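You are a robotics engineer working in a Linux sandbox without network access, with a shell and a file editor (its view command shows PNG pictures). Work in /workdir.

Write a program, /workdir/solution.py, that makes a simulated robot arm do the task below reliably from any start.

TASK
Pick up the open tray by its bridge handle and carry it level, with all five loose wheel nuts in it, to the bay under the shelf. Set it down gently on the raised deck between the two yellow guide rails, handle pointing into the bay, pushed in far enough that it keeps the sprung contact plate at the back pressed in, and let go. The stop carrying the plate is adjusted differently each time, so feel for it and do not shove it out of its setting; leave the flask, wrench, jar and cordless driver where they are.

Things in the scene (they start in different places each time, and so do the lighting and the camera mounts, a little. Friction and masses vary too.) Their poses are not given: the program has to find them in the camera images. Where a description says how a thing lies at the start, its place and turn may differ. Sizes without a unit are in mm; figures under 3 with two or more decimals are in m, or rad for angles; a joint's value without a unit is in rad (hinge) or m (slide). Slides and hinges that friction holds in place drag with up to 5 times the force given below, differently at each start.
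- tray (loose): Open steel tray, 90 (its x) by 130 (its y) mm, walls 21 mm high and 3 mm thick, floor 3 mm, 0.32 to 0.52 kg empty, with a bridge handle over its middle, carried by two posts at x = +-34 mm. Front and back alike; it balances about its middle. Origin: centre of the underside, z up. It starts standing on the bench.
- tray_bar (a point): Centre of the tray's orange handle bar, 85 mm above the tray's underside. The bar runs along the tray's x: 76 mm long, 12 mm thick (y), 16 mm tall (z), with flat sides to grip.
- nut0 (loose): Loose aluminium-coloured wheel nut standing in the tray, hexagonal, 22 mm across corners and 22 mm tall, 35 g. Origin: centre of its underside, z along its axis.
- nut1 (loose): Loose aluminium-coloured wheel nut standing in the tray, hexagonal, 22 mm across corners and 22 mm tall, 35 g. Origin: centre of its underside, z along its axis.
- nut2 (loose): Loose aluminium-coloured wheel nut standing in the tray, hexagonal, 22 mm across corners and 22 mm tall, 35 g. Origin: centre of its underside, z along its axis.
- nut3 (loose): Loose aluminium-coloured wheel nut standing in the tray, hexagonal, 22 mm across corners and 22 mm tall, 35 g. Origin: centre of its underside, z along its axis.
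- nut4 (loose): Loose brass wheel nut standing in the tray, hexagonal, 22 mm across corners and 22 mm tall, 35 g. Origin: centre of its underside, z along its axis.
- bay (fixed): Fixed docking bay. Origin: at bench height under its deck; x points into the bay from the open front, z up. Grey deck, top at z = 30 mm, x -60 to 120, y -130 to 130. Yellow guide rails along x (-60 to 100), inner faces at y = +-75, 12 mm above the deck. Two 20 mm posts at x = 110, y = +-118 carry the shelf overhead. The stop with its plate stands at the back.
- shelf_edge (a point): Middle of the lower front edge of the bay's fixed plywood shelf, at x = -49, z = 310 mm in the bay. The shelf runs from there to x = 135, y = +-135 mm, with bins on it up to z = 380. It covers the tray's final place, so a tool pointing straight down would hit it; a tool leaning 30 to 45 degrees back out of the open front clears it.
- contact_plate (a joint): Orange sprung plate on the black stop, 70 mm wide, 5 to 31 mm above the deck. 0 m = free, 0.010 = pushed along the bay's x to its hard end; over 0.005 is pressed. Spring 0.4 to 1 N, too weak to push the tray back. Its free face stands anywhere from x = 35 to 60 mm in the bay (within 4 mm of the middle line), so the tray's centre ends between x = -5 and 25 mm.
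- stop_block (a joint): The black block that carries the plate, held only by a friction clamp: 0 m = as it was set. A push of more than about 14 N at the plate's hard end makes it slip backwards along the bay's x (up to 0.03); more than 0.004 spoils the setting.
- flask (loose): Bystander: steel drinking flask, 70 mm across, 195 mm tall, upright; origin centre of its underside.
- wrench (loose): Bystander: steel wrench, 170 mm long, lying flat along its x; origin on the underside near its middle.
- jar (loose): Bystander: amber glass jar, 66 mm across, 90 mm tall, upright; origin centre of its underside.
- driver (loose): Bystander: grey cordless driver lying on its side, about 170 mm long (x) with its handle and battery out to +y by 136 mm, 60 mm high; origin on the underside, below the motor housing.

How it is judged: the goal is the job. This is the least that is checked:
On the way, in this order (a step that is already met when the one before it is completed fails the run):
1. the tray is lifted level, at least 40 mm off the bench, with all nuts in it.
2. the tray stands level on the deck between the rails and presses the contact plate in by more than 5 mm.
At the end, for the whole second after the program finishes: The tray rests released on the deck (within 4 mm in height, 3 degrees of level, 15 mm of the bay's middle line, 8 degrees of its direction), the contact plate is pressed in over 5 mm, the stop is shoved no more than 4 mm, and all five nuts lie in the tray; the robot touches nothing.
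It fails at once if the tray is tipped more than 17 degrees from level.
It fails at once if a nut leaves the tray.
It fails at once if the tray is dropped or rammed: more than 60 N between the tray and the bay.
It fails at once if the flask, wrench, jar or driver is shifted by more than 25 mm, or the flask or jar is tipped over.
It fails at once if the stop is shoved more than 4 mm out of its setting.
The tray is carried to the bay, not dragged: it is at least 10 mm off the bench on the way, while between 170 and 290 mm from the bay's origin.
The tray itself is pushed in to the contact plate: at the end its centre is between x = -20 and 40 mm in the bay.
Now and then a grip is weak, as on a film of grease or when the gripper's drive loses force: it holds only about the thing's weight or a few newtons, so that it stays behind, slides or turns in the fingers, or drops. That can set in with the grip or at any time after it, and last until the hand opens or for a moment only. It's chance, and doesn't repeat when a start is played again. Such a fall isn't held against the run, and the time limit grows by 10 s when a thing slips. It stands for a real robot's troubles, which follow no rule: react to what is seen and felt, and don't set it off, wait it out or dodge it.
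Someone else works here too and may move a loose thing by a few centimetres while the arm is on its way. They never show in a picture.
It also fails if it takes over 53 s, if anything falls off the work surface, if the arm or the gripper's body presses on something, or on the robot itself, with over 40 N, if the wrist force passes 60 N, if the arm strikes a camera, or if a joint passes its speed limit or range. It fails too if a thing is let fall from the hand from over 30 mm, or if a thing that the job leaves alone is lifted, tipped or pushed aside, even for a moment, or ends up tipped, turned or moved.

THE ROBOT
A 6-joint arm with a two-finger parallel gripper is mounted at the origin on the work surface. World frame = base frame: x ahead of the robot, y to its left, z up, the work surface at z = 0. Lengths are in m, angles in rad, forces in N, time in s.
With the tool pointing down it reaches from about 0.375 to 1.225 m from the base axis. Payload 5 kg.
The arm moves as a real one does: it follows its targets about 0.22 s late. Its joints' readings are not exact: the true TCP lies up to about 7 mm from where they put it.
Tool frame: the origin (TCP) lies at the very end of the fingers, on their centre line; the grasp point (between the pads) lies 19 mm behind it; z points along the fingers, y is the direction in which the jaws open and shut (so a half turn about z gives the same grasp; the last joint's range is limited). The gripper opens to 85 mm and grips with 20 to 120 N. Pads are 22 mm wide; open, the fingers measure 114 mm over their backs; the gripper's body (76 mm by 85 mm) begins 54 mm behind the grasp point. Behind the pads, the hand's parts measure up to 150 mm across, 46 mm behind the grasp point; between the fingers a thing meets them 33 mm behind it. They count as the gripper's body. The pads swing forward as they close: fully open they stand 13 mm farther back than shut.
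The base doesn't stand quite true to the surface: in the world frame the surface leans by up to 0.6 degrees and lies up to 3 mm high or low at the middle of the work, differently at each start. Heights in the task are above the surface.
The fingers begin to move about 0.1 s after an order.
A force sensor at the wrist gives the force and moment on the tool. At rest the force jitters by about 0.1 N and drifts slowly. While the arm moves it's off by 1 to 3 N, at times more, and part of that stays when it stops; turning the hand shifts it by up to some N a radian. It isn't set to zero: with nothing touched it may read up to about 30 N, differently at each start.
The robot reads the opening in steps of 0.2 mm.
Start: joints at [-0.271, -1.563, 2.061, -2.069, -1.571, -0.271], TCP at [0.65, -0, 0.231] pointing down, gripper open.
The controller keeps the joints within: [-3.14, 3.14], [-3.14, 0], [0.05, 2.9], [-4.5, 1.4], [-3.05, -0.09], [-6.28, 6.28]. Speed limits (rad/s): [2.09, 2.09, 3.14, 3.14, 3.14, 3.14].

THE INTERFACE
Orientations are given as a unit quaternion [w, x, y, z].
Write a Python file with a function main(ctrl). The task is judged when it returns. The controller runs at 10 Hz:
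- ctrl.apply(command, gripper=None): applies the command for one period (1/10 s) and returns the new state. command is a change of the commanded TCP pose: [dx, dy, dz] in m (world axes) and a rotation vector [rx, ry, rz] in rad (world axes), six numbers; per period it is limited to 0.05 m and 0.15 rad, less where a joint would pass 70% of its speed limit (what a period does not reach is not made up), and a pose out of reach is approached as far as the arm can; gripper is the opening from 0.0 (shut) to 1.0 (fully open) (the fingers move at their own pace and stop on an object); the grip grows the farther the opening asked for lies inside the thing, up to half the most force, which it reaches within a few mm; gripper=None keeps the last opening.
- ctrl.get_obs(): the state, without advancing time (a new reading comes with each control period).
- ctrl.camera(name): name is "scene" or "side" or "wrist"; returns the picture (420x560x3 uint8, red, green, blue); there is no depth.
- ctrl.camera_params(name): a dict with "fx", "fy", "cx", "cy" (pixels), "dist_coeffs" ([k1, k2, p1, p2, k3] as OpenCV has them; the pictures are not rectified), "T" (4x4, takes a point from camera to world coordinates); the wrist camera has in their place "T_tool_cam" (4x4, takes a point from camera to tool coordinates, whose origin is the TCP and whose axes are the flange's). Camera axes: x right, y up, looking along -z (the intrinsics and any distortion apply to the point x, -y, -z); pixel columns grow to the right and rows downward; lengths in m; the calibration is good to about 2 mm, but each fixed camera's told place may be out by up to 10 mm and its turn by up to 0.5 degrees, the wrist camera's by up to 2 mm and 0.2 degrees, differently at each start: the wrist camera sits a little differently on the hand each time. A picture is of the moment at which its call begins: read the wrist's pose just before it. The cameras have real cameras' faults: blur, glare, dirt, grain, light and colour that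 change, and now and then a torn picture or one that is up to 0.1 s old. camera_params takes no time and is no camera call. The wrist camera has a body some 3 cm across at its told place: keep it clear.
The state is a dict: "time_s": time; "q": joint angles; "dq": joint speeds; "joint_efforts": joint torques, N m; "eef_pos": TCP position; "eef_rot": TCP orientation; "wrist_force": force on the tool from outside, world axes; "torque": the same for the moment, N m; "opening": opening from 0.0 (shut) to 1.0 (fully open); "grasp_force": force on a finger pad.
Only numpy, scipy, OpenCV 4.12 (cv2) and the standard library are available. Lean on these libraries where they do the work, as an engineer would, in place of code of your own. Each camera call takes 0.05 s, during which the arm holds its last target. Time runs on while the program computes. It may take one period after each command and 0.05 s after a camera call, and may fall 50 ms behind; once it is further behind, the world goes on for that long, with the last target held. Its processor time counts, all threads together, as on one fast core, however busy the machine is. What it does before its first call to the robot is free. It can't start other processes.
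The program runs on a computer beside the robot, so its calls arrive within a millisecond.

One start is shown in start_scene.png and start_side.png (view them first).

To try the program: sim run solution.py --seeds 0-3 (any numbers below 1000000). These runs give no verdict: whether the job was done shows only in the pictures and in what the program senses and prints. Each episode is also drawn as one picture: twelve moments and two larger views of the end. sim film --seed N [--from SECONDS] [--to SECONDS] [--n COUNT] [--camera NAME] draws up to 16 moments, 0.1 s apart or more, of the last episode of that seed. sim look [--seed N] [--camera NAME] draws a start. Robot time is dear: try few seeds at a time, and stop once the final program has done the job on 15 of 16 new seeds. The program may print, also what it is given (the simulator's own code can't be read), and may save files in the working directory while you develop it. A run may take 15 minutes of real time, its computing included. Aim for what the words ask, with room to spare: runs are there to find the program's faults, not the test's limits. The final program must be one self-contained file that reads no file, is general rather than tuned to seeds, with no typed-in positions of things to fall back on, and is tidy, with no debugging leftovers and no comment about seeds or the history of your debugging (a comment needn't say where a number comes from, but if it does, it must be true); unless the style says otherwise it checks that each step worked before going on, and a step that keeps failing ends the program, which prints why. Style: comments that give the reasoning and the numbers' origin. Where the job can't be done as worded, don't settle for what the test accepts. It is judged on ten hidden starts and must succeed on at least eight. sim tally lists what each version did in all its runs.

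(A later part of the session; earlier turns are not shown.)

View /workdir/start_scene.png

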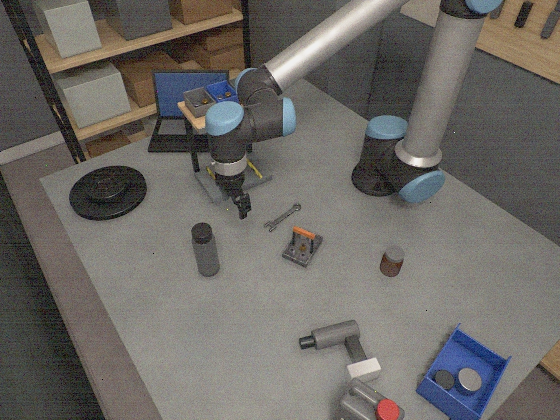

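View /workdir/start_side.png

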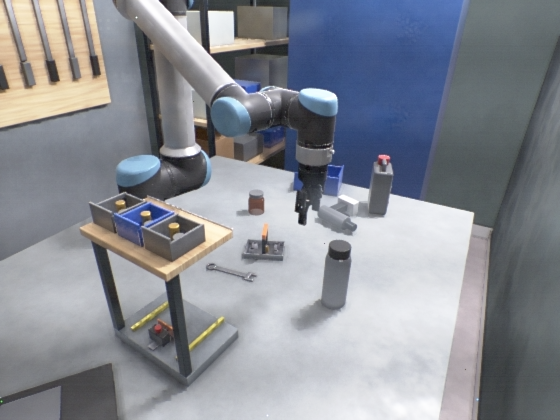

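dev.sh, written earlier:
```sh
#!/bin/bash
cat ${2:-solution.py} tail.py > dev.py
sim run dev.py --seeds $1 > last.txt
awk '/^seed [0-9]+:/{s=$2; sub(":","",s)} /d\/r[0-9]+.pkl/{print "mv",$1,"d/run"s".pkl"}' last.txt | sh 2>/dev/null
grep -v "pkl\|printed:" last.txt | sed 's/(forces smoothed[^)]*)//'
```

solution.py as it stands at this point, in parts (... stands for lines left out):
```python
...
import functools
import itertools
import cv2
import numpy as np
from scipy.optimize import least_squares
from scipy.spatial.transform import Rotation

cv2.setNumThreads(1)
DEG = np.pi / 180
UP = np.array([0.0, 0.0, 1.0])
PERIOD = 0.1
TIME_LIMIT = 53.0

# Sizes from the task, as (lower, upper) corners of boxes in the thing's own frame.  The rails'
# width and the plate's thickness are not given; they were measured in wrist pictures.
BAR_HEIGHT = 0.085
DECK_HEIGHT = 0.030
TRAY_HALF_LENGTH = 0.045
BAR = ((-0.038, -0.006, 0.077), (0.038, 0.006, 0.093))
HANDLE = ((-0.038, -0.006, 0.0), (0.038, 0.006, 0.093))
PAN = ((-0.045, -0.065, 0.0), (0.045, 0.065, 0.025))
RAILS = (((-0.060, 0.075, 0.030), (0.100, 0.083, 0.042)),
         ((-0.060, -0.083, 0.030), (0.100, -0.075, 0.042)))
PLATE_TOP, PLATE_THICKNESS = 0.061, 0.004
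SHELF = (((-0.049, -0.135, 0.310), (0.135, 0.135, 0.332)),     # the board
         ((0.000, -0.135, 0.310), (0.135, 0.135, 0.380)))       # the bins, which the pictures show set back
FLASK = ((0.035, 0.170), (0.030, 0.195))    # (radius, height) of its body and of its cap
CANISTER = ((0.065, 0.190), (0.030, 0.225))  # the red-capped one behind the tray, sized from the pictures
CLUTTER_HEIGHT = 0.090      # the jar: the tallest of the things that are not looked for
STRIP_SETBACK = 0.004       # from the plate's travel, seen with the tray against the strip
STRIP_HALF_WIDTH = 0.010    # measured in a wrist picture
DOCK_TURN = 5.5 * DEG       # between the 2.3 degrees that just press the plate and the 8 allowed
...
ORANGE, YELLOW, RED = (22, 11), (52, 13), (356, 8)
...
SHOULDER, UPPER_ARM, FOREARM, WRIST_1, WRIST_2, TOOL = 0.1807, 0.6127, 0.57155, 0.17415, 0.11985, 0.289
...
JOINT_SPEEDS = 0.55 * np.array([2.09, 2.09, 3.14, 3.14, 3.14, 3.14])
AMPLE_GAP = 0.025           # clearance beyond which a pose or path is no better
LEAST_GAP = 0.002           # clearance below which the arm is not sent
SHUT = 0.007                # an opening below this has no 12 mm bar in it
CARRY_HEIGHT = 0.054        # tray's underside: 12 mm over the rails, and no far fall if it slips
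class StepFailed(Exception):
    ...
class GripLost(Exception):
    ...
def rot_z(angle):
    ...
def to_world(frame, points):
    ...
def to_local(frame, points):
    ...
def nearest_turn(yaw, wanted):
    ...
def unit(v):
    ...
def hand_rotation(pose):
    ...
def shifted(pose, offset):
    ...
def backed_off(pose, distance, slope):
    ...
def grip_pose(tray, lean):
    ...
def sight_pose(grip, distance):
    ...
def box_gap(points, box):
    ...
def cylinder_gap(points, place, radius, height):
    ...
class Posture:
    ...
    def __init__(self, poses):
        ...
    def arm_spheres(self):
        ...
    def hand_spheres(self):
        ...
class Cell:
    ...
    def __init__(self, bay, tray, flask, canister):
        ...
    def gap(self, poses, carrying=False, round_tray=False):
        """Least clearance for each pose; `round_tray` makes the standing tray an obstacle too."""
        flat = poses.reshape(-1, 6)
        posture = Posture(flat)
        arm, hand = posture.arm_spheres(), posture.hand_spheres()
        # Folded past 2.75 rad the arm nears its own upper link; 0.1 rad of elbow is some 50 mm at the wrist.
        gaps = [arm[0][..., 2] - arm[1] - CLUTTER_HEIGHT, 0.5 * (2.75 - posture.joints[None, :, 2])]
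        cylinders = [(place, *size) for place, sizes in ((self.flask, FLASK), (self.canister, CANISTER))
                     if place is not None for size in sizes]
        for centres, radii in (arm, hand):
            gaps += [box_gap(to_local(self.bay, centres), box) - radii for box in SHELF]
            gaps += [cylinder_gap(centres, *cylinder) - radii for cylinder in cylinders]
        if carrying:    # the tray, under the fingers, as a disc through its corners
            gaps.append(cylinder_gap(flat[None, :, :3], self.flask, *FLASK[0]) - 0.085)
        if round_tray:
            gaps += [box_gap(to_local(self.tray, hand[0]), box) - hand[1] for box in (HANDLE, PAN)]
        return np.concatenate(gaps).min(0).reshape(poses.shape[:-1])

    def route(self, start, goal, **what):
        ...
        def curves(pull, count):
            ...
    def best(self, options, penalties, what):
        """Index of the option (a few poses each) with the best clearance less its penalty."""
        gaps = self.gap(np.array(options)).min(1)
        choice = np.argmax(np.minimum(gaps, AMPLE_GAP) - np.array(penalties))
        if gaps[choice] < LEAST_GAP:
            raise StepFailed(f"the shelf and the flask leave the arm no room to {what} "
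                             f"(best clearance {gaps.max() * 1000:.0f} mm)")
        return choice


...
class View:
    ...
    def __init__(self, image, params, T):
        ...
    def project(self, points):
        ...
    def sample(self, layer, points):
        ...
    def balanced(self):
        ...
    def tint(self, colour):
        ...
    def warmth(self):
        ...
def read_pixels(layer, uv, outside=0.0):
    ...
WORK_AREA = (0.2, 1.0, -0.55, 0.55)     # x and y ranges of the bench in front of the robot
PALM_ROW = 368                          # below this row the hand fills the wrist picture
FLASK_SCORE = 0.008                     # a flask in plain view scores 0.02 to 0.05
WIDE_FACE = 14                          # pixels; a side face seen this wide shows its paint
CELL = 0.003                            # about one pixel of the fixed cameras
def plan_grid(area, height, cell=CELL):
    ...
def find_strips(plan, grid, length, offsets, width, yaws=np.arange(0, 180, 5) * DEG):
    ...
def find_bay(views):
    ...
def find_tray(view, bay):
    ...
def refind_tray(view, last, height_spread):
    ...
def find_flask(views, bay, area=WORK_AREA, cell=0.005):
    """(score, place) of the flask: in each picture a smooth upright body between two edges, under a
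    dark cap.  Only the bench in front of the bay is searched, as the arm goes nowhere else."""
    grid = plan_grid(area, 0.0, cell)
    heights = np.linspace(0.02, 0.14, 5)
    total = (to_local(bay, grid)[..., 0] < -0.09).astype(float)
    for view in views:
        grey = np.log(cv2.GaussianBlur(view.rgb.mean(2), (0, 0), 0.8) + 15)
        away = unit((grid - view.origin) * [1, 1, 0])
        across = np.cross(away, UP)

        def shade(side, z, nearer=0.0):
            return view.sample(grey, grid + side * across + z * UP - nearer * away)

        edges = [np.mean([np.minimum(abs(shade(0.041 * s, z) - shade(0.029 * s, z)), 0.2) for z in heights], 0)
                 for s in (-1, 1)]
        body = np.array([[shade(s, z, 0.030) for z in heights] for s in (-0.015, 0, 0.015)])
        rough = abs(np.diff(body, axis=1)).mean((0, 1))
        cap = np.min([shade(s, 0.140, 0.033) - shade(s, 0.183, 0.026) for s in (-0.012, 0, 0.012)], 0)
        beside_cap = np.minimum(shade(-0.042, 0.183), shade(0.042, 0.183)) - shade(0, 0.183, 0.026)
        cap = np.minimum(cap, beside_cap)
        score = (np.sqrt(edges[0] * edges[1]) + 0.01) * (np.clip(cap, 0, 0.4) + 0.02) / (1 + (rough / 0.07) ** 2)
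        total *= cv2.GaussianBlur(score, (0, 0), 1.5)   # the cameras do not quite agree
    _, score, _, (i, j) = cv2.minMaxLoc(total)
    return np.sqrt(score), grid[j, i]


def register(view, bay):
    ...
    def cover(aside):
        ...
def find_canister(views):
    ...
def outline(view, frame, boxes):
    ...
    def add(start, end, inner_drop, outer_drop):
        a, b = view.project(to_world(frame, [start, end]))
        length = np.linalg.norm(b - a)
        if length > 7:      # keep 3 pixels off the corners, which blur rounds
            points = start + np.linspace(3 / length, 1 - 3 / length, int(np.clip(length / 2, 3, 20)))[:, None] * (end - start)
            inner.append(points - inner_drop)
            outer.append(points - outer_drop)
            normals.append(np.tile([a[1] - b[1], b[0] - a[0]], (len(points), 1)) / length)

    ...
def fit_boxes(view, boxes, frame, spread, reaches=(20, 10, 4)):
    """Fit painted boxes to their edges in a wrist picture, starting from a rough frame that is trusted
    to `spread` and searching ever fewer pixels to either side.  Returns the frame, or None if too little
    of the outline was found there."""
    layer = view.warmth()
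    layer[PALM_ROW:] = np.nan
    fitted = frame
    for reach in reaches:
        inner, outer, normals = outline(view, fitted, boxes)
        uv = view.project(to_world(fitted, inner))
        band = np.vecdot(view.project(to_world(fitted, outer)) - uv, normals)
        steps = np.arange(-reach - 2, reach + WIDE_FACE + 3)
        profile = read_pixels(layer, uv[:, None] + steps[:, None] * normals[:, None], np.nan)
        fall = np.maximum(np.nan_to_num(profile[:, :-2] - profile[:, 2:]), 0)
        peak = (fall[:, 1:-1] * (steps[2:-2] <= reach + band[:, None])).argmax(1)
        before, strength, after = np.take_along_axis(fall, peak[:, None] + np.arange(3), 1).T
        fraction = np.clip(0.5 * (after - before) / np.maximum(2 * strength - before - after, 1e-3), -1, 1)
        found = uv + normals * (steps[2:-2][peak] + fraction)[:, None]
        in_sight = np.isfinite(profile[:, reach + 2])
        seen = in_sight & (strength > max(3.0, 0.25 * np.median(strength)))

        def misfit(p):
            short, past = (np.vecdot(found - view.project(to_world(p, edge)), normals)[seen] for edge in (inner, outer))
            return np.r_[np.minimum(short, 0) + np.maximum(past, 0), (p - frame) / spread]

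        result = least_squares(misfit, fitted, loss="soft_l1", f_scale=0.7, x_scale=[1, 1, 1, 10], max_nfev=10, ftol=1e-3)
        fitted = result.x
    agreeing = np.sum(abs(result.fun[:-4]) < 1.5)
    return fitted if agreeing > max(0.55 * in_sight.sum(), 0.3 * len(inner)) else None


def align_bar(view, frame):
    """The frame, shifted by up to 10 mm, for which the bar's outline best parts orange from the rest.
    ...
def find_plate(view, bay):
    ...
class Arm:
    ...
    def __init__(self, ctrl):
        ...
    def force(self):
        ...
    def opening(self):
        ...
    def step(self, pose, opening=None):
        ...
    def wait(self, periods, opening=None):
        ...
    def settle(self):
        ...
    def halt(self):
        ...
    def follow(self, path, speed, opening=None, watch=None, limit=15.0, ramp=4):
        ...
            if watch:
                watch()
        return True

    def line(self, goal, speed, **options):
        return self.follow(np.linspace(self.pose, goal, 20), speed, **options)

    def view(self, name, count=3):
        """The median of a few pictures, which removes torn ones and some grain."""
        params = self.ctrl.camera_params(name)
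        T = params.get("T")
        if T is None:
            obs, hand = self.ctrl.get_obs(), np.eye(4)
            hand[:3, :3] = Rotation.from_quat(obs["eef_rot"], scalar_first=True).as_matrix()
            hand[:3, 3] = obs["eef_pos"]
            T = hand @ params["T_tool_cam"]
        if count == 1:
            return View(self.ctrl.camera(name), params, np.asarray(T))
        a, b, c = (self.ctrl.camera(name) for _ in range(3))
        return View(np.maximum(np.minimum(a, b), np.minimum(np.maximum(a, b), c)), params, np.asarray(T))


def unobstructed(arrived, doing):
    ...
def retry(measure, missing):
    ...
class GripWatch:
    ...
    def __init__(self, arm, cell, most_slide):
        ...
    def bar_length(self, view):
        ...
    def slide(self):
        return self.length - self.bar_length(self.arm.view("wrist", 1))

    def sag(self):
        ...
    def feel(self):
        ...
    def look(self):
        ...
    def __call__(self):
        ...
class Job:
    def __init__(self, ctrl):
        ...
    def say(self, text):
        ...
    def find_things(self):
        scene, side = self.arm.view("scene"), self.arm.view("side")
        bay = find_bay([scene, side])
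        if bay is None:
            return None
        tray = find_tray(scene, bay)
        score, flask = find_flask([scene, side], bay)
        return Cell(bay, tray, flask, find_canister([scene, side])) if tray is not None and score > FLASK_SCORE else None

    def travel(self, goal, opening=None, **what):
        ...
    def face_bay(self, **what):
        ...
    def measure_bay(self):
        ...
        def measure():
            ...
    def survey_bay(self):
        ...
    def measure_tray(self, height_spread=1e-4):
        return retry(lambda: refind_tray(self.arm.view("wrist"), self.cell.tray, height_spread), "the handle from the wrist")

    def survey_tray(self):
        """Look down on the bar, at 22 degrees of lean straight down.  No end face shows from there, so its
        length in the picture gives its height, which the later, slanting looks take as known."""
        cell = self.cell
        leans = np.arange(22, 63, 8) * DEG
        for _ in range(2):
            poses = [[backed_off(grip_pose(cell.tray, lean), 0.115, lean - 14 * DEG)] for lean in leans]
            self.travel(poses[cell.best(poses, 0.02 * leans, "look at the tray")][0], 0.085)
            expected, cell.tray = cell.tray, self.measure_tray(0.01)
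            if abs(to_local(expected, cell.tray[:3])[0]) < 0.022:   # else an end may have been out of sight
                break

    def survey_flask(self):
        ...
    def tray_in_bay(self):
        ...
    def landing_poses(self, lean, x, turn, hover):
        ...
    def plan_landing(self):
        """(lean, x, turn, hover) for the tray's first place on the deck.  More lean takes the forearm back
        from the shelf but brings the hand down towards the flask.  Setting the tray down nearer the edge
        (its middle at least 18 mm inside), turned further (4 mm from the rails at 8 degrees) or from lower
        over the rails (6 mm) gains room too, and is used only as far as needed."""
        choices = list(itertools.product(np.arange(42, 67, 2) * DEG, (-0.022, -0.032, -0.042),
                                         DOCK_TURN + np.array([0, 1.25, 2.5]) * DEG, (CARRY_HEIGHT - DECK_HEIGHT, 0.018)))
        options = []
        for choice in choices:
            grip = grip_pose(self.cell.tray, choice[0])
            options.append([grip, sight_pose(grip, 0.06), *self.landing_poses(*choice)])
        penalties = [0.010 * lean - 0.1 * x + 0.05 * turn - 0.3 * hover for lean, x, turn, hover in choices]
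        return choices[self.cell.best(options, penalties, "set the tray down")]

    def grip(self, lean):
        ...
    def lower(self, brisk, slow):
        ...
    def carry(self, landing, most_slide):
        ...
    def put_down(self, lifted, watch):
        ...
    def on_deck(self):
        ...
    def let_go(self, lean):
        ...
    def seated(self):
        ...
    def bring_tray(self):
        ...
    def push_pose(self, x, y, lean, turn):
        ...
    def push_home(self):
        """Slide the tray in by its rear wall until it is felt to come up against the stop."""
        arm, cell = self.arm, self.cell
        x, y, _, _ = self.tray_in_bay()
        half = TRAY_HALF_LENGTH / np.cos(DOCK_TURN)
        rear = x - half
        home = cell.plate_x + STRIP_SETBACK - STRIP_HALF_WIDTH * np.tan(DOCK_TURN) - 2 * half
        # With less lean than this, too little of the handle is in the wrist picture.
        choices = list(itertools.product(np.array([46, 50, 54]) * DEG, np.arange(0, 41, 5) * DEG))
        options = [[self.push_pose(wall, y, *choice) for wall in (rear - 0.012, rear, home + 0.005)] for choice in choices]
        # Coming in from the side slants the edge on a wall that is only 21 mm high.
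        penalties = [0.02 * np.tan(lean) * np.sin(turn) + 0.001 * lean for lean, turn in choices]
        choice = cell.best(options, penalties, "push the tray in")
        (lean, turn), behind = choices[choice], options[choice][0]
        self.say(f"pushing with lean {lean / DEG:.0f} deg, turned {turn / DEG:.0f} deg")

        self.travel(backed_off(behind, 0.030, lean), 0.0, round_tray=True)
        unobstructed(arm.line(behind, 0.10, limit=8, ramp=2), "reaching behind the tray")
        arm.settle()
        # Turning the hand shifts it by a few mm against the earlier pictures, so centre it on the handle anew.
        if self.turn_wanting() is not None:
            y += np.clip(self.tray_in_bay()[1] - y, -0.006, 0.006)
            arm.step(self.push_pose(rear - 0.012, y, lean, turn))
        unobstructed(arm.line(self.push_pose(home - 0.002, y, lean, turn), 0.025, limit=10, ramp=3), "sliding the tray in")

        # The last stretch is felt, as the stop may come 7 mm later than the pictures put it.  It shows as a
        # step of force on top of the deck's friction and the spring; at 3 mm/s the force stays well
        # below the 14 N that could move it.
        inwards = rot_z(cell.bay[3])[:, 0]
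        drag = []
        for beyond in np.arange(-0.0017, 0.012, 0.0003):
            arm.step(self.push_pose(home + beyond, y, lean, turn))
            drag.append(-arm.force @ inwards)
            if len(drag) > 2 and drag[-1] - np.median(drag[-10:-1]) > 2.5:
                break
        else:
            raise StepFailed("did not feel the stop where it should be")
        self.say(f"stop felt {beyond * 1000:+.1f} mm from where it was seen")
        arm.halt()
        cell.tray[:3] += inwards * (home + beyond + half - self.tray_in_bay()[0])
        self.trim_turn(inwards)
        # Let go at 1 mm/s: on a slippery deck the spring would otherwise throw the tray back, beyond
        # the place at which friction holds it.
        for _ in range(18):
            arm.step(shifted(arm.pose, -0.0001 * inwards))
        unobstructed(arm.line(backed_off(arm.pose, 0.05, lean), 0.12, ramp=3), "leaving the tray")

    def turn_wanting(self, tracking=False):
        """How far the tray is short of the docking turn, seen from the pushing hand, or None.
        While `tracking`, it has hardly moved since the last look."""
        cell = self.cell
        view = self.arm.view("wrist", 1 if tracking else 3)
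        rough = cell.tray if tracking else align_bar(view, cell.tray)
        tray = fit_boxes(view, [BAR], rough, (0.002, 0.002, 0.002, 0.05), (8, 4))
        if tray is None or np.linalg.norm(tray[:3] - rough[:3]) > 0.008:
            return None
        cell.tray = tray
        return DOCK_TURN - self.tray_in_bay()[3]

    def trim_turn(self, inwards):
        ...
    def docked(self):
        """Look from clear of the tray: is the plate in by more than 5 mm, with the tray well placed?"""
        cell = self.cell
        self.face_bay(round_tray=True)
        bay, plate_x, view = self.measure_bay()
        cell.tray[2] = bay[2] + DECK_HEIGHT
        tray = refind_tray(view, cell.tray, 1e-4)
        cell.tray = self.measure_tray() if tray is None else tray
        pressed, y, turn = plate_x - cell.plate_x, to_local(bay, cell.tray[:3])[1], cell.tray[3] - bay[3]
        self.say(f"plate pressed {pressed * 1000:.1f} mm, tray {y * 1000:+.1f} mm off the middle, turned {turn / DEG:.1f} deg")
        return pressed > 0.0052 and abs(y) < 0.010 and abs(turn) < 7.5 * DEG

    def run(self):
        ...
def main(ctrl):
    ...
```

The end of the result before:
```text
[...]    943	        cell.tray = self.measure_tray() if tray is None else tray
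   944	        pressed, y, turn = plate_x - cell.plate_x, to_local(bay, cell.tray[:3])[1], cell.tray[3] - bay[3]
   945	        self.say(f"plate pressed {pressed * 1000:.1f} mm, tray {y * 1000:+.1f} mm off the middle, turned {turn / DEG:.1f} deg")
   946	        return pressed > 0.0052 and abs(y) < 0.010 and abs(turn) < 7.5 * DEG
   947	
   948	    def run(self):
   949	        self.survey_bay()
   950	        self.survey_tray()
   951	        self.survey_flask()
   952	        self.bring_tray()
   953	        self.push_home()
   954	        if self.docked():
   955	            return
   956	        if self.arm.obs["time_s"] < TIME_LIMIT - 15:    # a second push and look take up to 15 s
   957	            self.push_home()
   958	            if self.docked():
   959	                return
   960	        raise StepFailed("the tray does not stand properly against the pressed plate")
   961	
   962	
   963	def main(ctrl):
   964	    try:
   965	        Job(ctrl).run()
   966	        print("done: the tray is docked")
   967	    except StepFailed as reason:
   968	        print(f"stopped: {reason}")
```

```bash
cd /workdir && cp solution.py pre_tidy.py && python3 - <<'EOF'
s=open('solution.py').read()
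def rep(a,b):
    global s
    assert s.count(a)==1,(s.count(a),a)
    s=s.replace(a,b)
rep("""# Sizes from the task, as (lower, upper) corners of boxes in the thing's own frame.  The rails'
# width and the plate's thickness are not given; they were measured in wrist pictures.
""","""# Sizes from the task, with boxes as (lower, upper) corners in the thing's own frame.  The rails' width,
# the thickness of the plate and of the shelf, and the flask's cap are not given; they are from pictures.
""")
rep("PAN = ((-0.045, -0.065, 0.0), (0.045, 0.065, 0.025))","PAN = ((-0.045, -0.065, 0.0), (0.045, 0.065, 0.025))      # up to the top of the nuts")
rep("""        # Folded past 2.75 rad the arm nears its own upper link; 0.1 rad of elbow is some 50 mm at the wrist.
""","""        # The elbow is kept short of its 2.9 rad limit, near which the wrist folds onto the upper arm.
        # The forearm's length turns that angle into a distance.
""")
rep("0.5 * (2.75 - posture.joints[None, :, 2])","FOREARM * (2.75 - posture.joints[None, :, 2])")
rep("""        choice = np.argmax(np.minimum(gaps, AMPLE_GAP) - np.array(penalties))
        if gaps[choice] < LEAST_GAP:
""","""        if gaps.max() < LEAST_GAP:
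""")
rep("""                             f"(best clearance {gaps.max() * 1000:.0f} mm)")
        return choice
""","""                             f"(best clearance {gaps.max() * 1000:.0f} mm)")
        return np.argmax(np.where(gaps < LEAST_GAP, -np.inf, np.minimum(gaps, AMPLE_GAP) - np.array(penalties)))
""")
rep("""a smooth upright body between two edges, under a
    dark cap.  Only the bench""","""a smooth upright body between two edges, under a cap
    darker than the body and than what is beside it.  Only the bench""")
rep("""in front of the bay is searched, as the arm goes nowhere else.\"\"\"""","""in front of the bay is searched,
    as the arm goes nowhere else.\"\"\"""")
rep("""            points = start + np.linspace(3 / length, 1 - 3 / length, int(np.clip(length / 2, 3, 20)))[:, None] * (end - start)
""","""            shares = np.linspace(3 / length, 1 - 3 / length, int(np.clip(length / 2, 3, 20)))
            points = start + shares[:, None] * (end - start)
""")
rep("""        result = least_squares(misfit, fitted, loss="soft_l1", f_scale=0.7, x_scale=[1, 1, 1, 10], max_nfev=10, ftol=1e-3)
""","""        result = least_squares(misfit, fitted, loss="soft_l1", f_scale=0.7, x_scale=[1, 1, 1, 10],
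                               max_nfev=10, ftol=1e-3)
""")
rep("""    def view(self, name, count=3):
        \"\"\"The median of a few pictures, which removes torn ones and some grain.\"\"\"
""","""    def view(self, name, quick=False):
        \"\"\"The median of three pictures, which removes torn ones and some grain; if `quick`, a single one.\"\"\"
""")
rep("        if count == 1:\n","        if quick:\n")
rep('self.arm.view("wrist", 1))','self.arm.view("wrist", quick=True))')
rep('self.arm.view("wrist", 1 if tracking else 3)','self.arm.view("wrist", quick=tracking)')
rep("""        return Cell(bay, tray, flask, find_canister([scene, side])) if tray is not None and score > FLASK_SCORE else None
""","""        if tray is None or score < FLASK_SCORE:
            return None
        return Cell(bay, tray, flask, find_canister([scene, side]))
""")
rep("""        return retry(lambda: refind_tray(self.arm.view("wrist"), self.cell.tray, height_spread), "the handle from the wrist")
""","""        return retry(lambda: refind_tray(self.arm.view("wrist"), self.cell.tray, height_spread),
                     "the handle from the wrist")
""")
rep("""        \"\"\"Look down on the bar, at 22 degrees of lean straight down.  No end face shows from there, so its
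        length in the picture gives its height, which the later, slanting looks take as known.\"\"\"
""","""        \"\"\"Look down on the bar; at 22 degrees of lean the camera is straight above it.  No end face shows from
        there, so its length in the picture gives its height, which the later, slanting looks take as known.\"\"\"
""")
rep("""        choices = list(itertools.product(np.arange(42, 67, 2) * DEG, (-0.022, -0.032, -0.042),
                                         DOCK_TURN + np.array([0, 1.25, 2.5]) * DEG, (CARRY_HEIGHT - DECK_HEIGHT, 0.018)))
""","""        choices = list(itertools.product(np.arange(42, 67, 2) * DEG, (-0.022, -0.032, -0.042),
                                         DOCK_TURN + np.array([0, 1.25, 2.5]) * DEG,
                                         (CARRY_HEIGHT - DECK_HEIGHT, 0.018)))
""")
rep("""        options = [[self.push_pose(wall, y, *choice) for wall in (rear - 0.012, rear, home + 0.005)] for choice in choices]
""","""        options = [[self.push_pose(wall, y, *choice) for wall in (rear - 0.012, rear, home + 0.005)]
                   for choice in choices]
""")
rep("""        unobstructed(arm.line(self.push_pose(home - 0.002, y, lean, turn), 0.025, limit=10, ramp=3), "sliding the tray in")
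""","""        nearly_home = self.push_pose(home - 0.002, y, lean, turn)
        unobstructed(arm.line(nearly_home, 0.025, limit=10, ramp=3), "sliding the tray in")
""")
rep("""        self.say(f"plate pressed {pressed * 1000:.1f} mm, tray {y * 1000:+.1f} mm off the middle, turned {turn / DEG:.1f} deg")
""","""        self.say(f"plate pressed {pressed * 1000:.1f} mm, tray {y * 1000:+.1f} mm off the middle, "
                 f"turned {turn / DEG:.1f} deg")
""")
rep("""        \"\"\"Slide the tray in by its rear wall until it is felt to come up against the stop.\"\"\"""","""        \"\"\"Slide the tray in by its rear wall until it is felt to come up against the stop's strip.\"\"\"""")
open('solution.py','w').write(s)
EOF
awk 'length>120{print FILENAME": "FNR": "length}' solution.py; python3 -m pyflakes solution.py 2>&1 | head; python3 -c "import solution"; cat tail.py; cat dev.sh; sim --help 2>&1 | head -30
```

```text

# ---- development logging
import pickle, time, traceback
_main = main
class _Log:
    def __init__(s, c): s.c=c; s.steps=[]; s.pics=[]; s.fits=[]; s.name='d/r%d.pkl'%int(abs(c.get_obs()['wrist_force'][0])*1e5)
    def __getattr__(s,n): return getattr(s.c,n)
    def apply(s,cmd,g=None):
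        o=s.c.apply(cmd,g); s.steps.append((np.array(cmd),g,o)); return o
_fit=fit_boxes
def main(ctrl):
    global fit_boxes
    L=_Log(ctrl); print(L.name); np.set_printoptions(precision=4,suppress=True)
    def fit(view,boxes,frame,spread,*a):
        r=_fit(view,boxes,frame,spread,*a)
        L.fits.append((ctrl.get_obs()['time_s'],len(L.pics)-1,0,boxes,np.array(frame),spread,a,r)); return r
    fit_boxes=fit
    v0=Arm.view
    def view(s,name,count=3):
        t=ctrl.get_obs()['time_s'];v=v0(s,name,count);T=np.eye(4);T[:3,:3]=v.R;T[:3,3]=v.origin
        L.pics.append((t,name,count,v.rgb.astype('u1'),v.params,T));return v
    Arm.view=view
    s0=GripWatch.slide;SL=[]
    def slide(s):
        r=s0(s);SL.append(round(r*1000,1));return r
    GripWatch.slide=slide
    f0=find_flask
    def ff(*a):
        r=f0(*a);print('      flask %.3f'%r[0],r[1][:2],[(v.origin-v.params['T'][:3,3])[:2] for v in a[0]]);return r
    globals()['find_flask']=ff
    b0=Cell.best
    def best(s,o,p,w):
        L.cell=dict(s.__dict__);c=b0(s,o,p,w);print('      gap',w,(s.gap(np.array(o[c]))*1000).round());return c
    Cell.best=best
    try: _main(L)
    except Exception: traceback.print_exc(file=__import__('sys').stdout)
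    finally: print('      slides',*SL);pickle.dump((L.steps,L.pics,L.fits,L.__dict__.get('cell')),open(L.name,'wb'))
#!/bin/bash
cat ${2:-solution.py} tail.py > dev.py
sim run dev.py --seeds $1 > last.txt
awk '/^seed [0-9]+:/{s=$2; sub(":","",s)} /d\/r[0-9]+.pkl/{print "mv",$1,"d/run"s".pkl"}' last.txt | sh 2>/dev/null
grep -v "pkl\|printed:" last.txt | sed 's/(forces smoothed[^)]*)//'
usage: sim [-h] {run,look,film,tally} ...

positional arguments:
  {run,look,film,tally}

options:
  -h, --help            show this help message and exit
```

```bash
cd /workdir && sed -i 's/def view(s,name,count=3)/def view(s,name,quick=False)/; s/v0(s,name,count)/v0(s,name,quick)/; s/(t,name,count,/(t,name,1 if quick else 3,/' tail.py && md5sum solution.py && sim run solution.py --seeds 100-103 | tee fin1.txt
```

```text
fcba1e383627b9b8617d5b035b376aae  solution.py
seed 100: ran (37.63 s, 0.57 s of it while the program computed)
  peaks (forces smoothed over 0.04 s; joint_speed as a share of its limit): {'wrist_N': 7.03, 'joint_speed': 0.54}
  printed:
      3.4 s  bay measured, plate at x = 52.8 mm
      5.2 s  lean 66 deg, landing at x = -42 mm, turned 5.5 deg
     11.7 s  tray lifted, 6.8 N
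     17.8 s  tray set down, +1.2 mm from the expected height
     19.4 s  pushing with lean 50 deg, turned 20 deg
     27.9 s  stop felt +5.8 mm from where it was seen
     28.0 s  trimming the tray's turn by -2.4 deg
     36.2 s  plate pressed 6.8 mm, tray +0.0 mm off the middle, turned 5.0 deg
    done: the tray is docked
seed 101: ran (32.45 s, 0.6 s of it while the program computed)
  peaks (forces smoothed over 0.04 s; joint_speed as a share of its limit): {'wrist_N': 9.99, 'joint_speed': 0.43}
  printed:
      3.1 s  bay measured, plate at x = 60.2 mm
      4.8 s  lean 52 deg, landing at x = -22 mm, turned 5.5 deg
     10.6 s  tray lifted, 6.5 N
     16.6 s  tray set down, +1.6 mm from the expected height
     18.1 s  pushing with lean 46 deg, turned 0 deg
     26.1 s  stop felt +5.2 mm from where it was seen
     31.0 s  plate pressed 5.7 mm, tray -0.5 mm off the middle, turned 4.4 deg
    done: the tray is docked
seed 102: ran (32.42 s, 0.47 s of it while the program computed)
  peaks (forces smoothed over 0.04 s; joint_speed as a share of its limit): {'wrist_N': 7.56, 'joint_speed': 0.46}
  printed:
      3.2 s  bay measured, plate at x = 60.1 mm
      4.8 s  lean 64 deg, landing at x = -22 mm, turned 5.5 deg
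     12.1 s  tray lifted, 6.3 N
     17.7 s  tray set down, +0.7 mm from the expected height
     19.3 s  pushing with lean 54 deg, turned 5 deg
     26.1 s  stop felt +3.1 mm from where it was seen
     31.0 s  plate pressed 6.4 mm, tray -2.0 mm off the middle, turned 4.7 deg
    done: the tray is docked
seed 103: ran (4.63 s, 0.58 s of it while the program computed)
  peaks (forces smoothed over 0.04 s; joint_speed as a share of its limit): {'wrist_N': 1.08, 'joint_speed': 0.29}
  printed:
    stopped: could not find the rails and the plate from the wrist
seed 100 drawn, picture: /workdir/pics/film_63_100.png
seed 101 drawn, picture: /workdir/pics/film_63_101.png
seed 102 drawn, picture: /workdir/pics/film_63_102.png
seed 103 drawn, picture: /workdir/pics/film_63_103.png
4 run
```

View /workdir/pics/film_63_103.png

View /workdir/pics/film_63_100.png

```bash
cd /workdir && ./dev.sh 103; cat show.py
```

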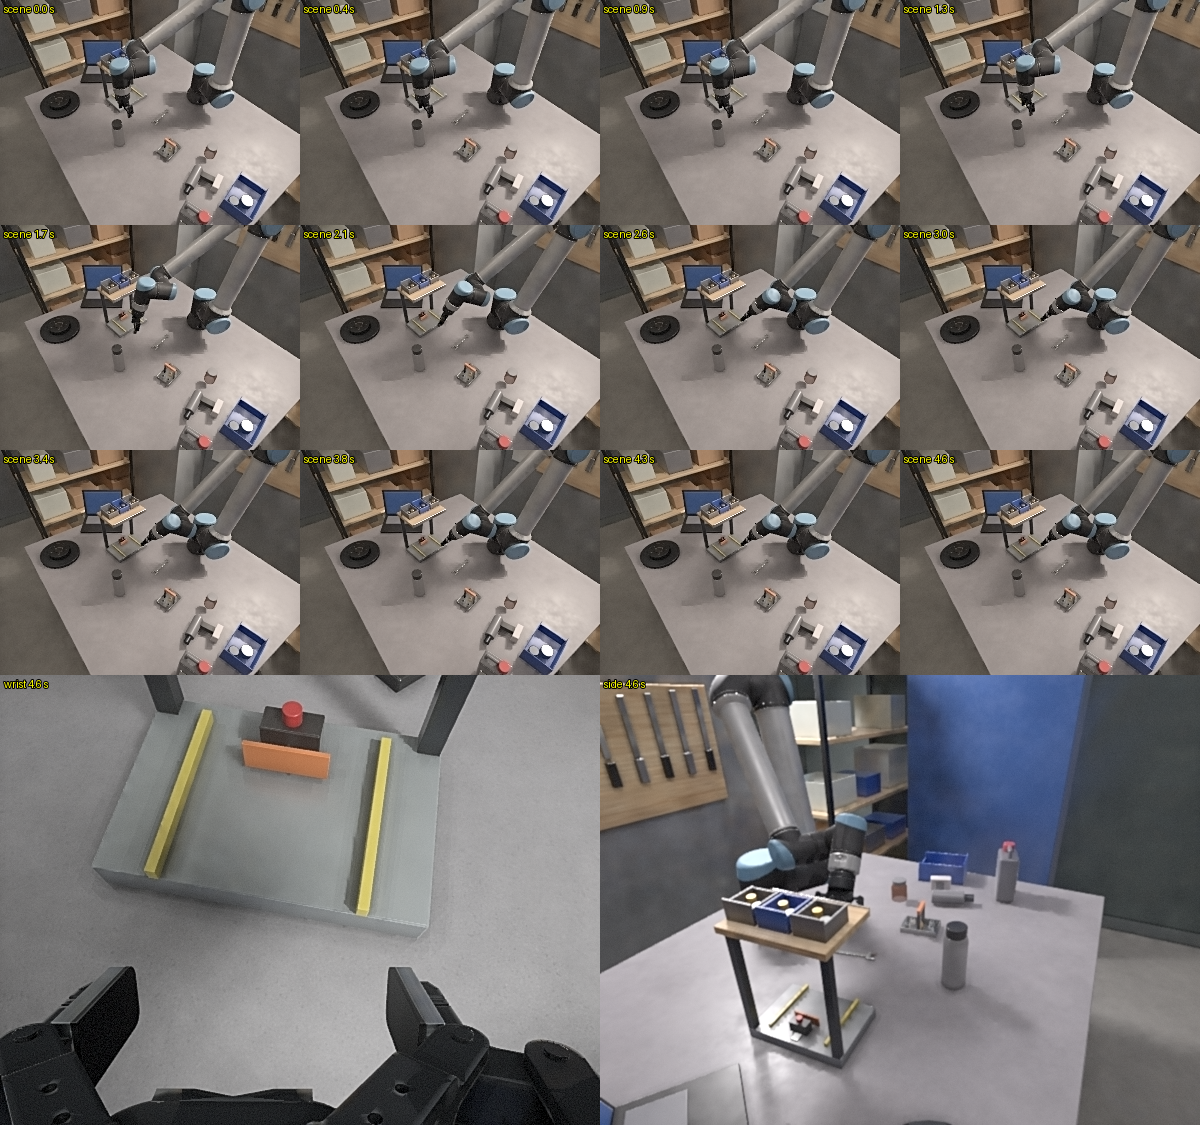

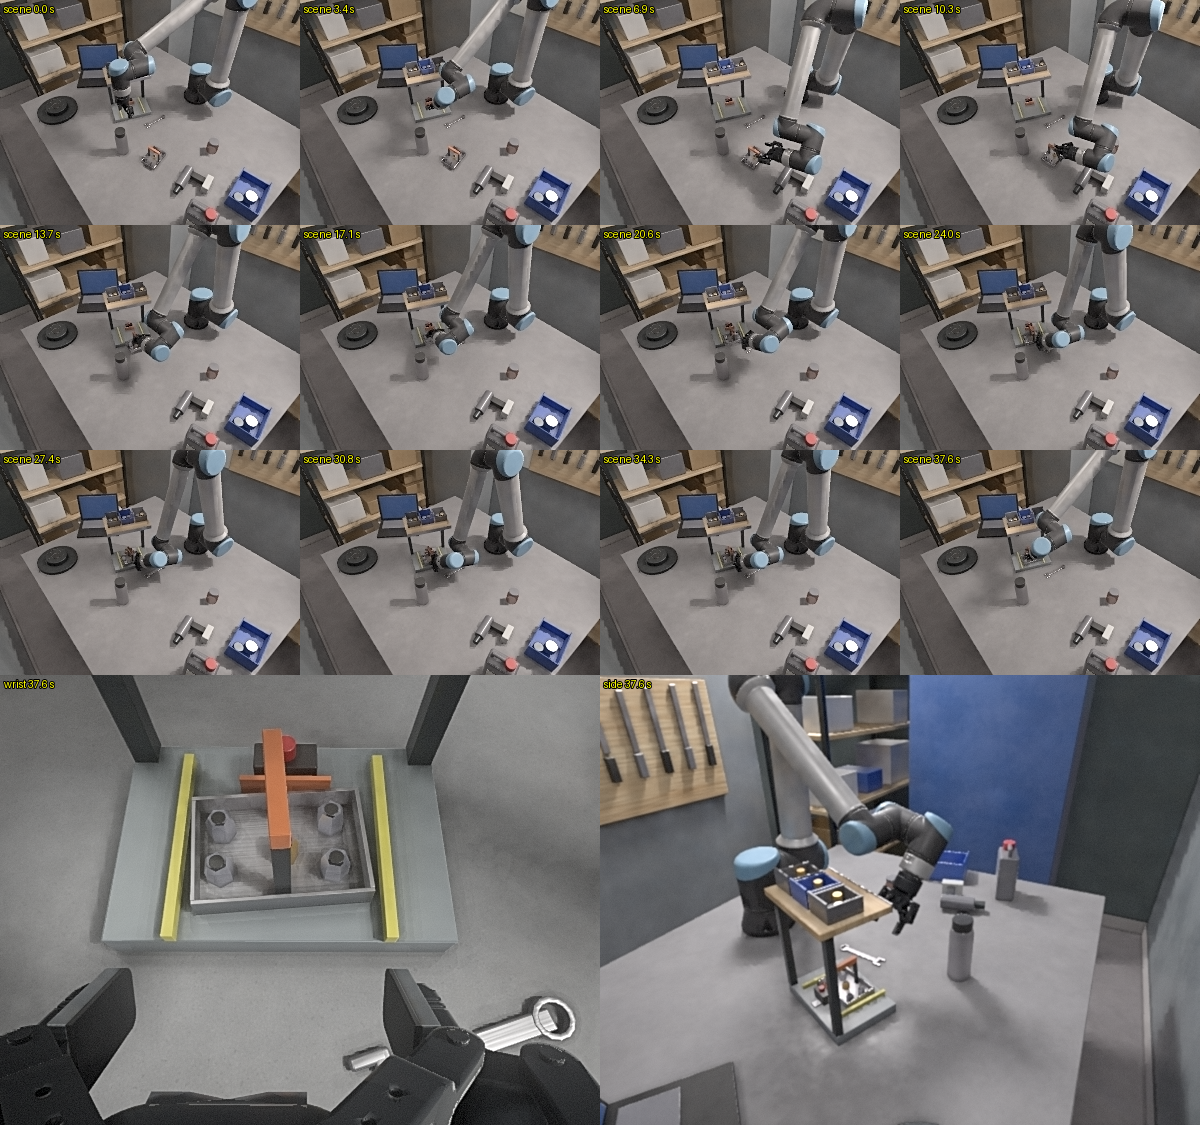

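```text
seed 103: ran (4.67 s, 0.62 s of it while the program computed)
  peaks : {'wrist_N': 1.07, 'joint_speed': 0.29}
          flask 0.023 [0.705 0.   ] [array([0., 0.]), array([0., 0.])]
          gap look into the bay [31.]
    stopped: could not find the rails and the plate from the wrist
          slides
seed 103 drawn, picture: /workdir/pics/film_64_103.png
1 run
import sys,pickle;from solution import *
np.set_printoptions(precision=4,suppress=True,linewidth=200)
T=[]
for sd in sys.argv[1:]:
  steps,pics,fits,cell=pickle.load(open(f'd/run{sd}.pkl','rb'));used={}
  for t,k,col,boxes,fr,sp,a,r in fits:
    used.setdefault(k,[]).append((boxes,fr,r))
  for k,L in used.items():
    if pics[k][0]<float(__import__('os').environ.get('T0',0)) or (pics[k][2]==1 and k%4):continue
    t,name,n,im,p,M=pics[k];v=View(im,p,M);im=im[:,:,::-1].copy()
    for boxes,fr,r in L:
        f=fr if r is None else r
        for u in v.project(to_world(f,outline(v,f,boxes)[0])): cv2.circle(im,tuple((u*16).astype(int)),12,(0,0,255) if r is None else (0,255,0),-1,cv2.LINE_AA,4)
    cv2.putText(im,f'{sd} {t:.1f}',(5,20),0,.7,(255,0,255),2);T.append(im)
while len(T)%4:T.append(T[0]*0)
cv2.imwrite('m0.png',np.vstack([np.hstack(T[i:i+4]) for i in range(0,len(T),4)]))
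```

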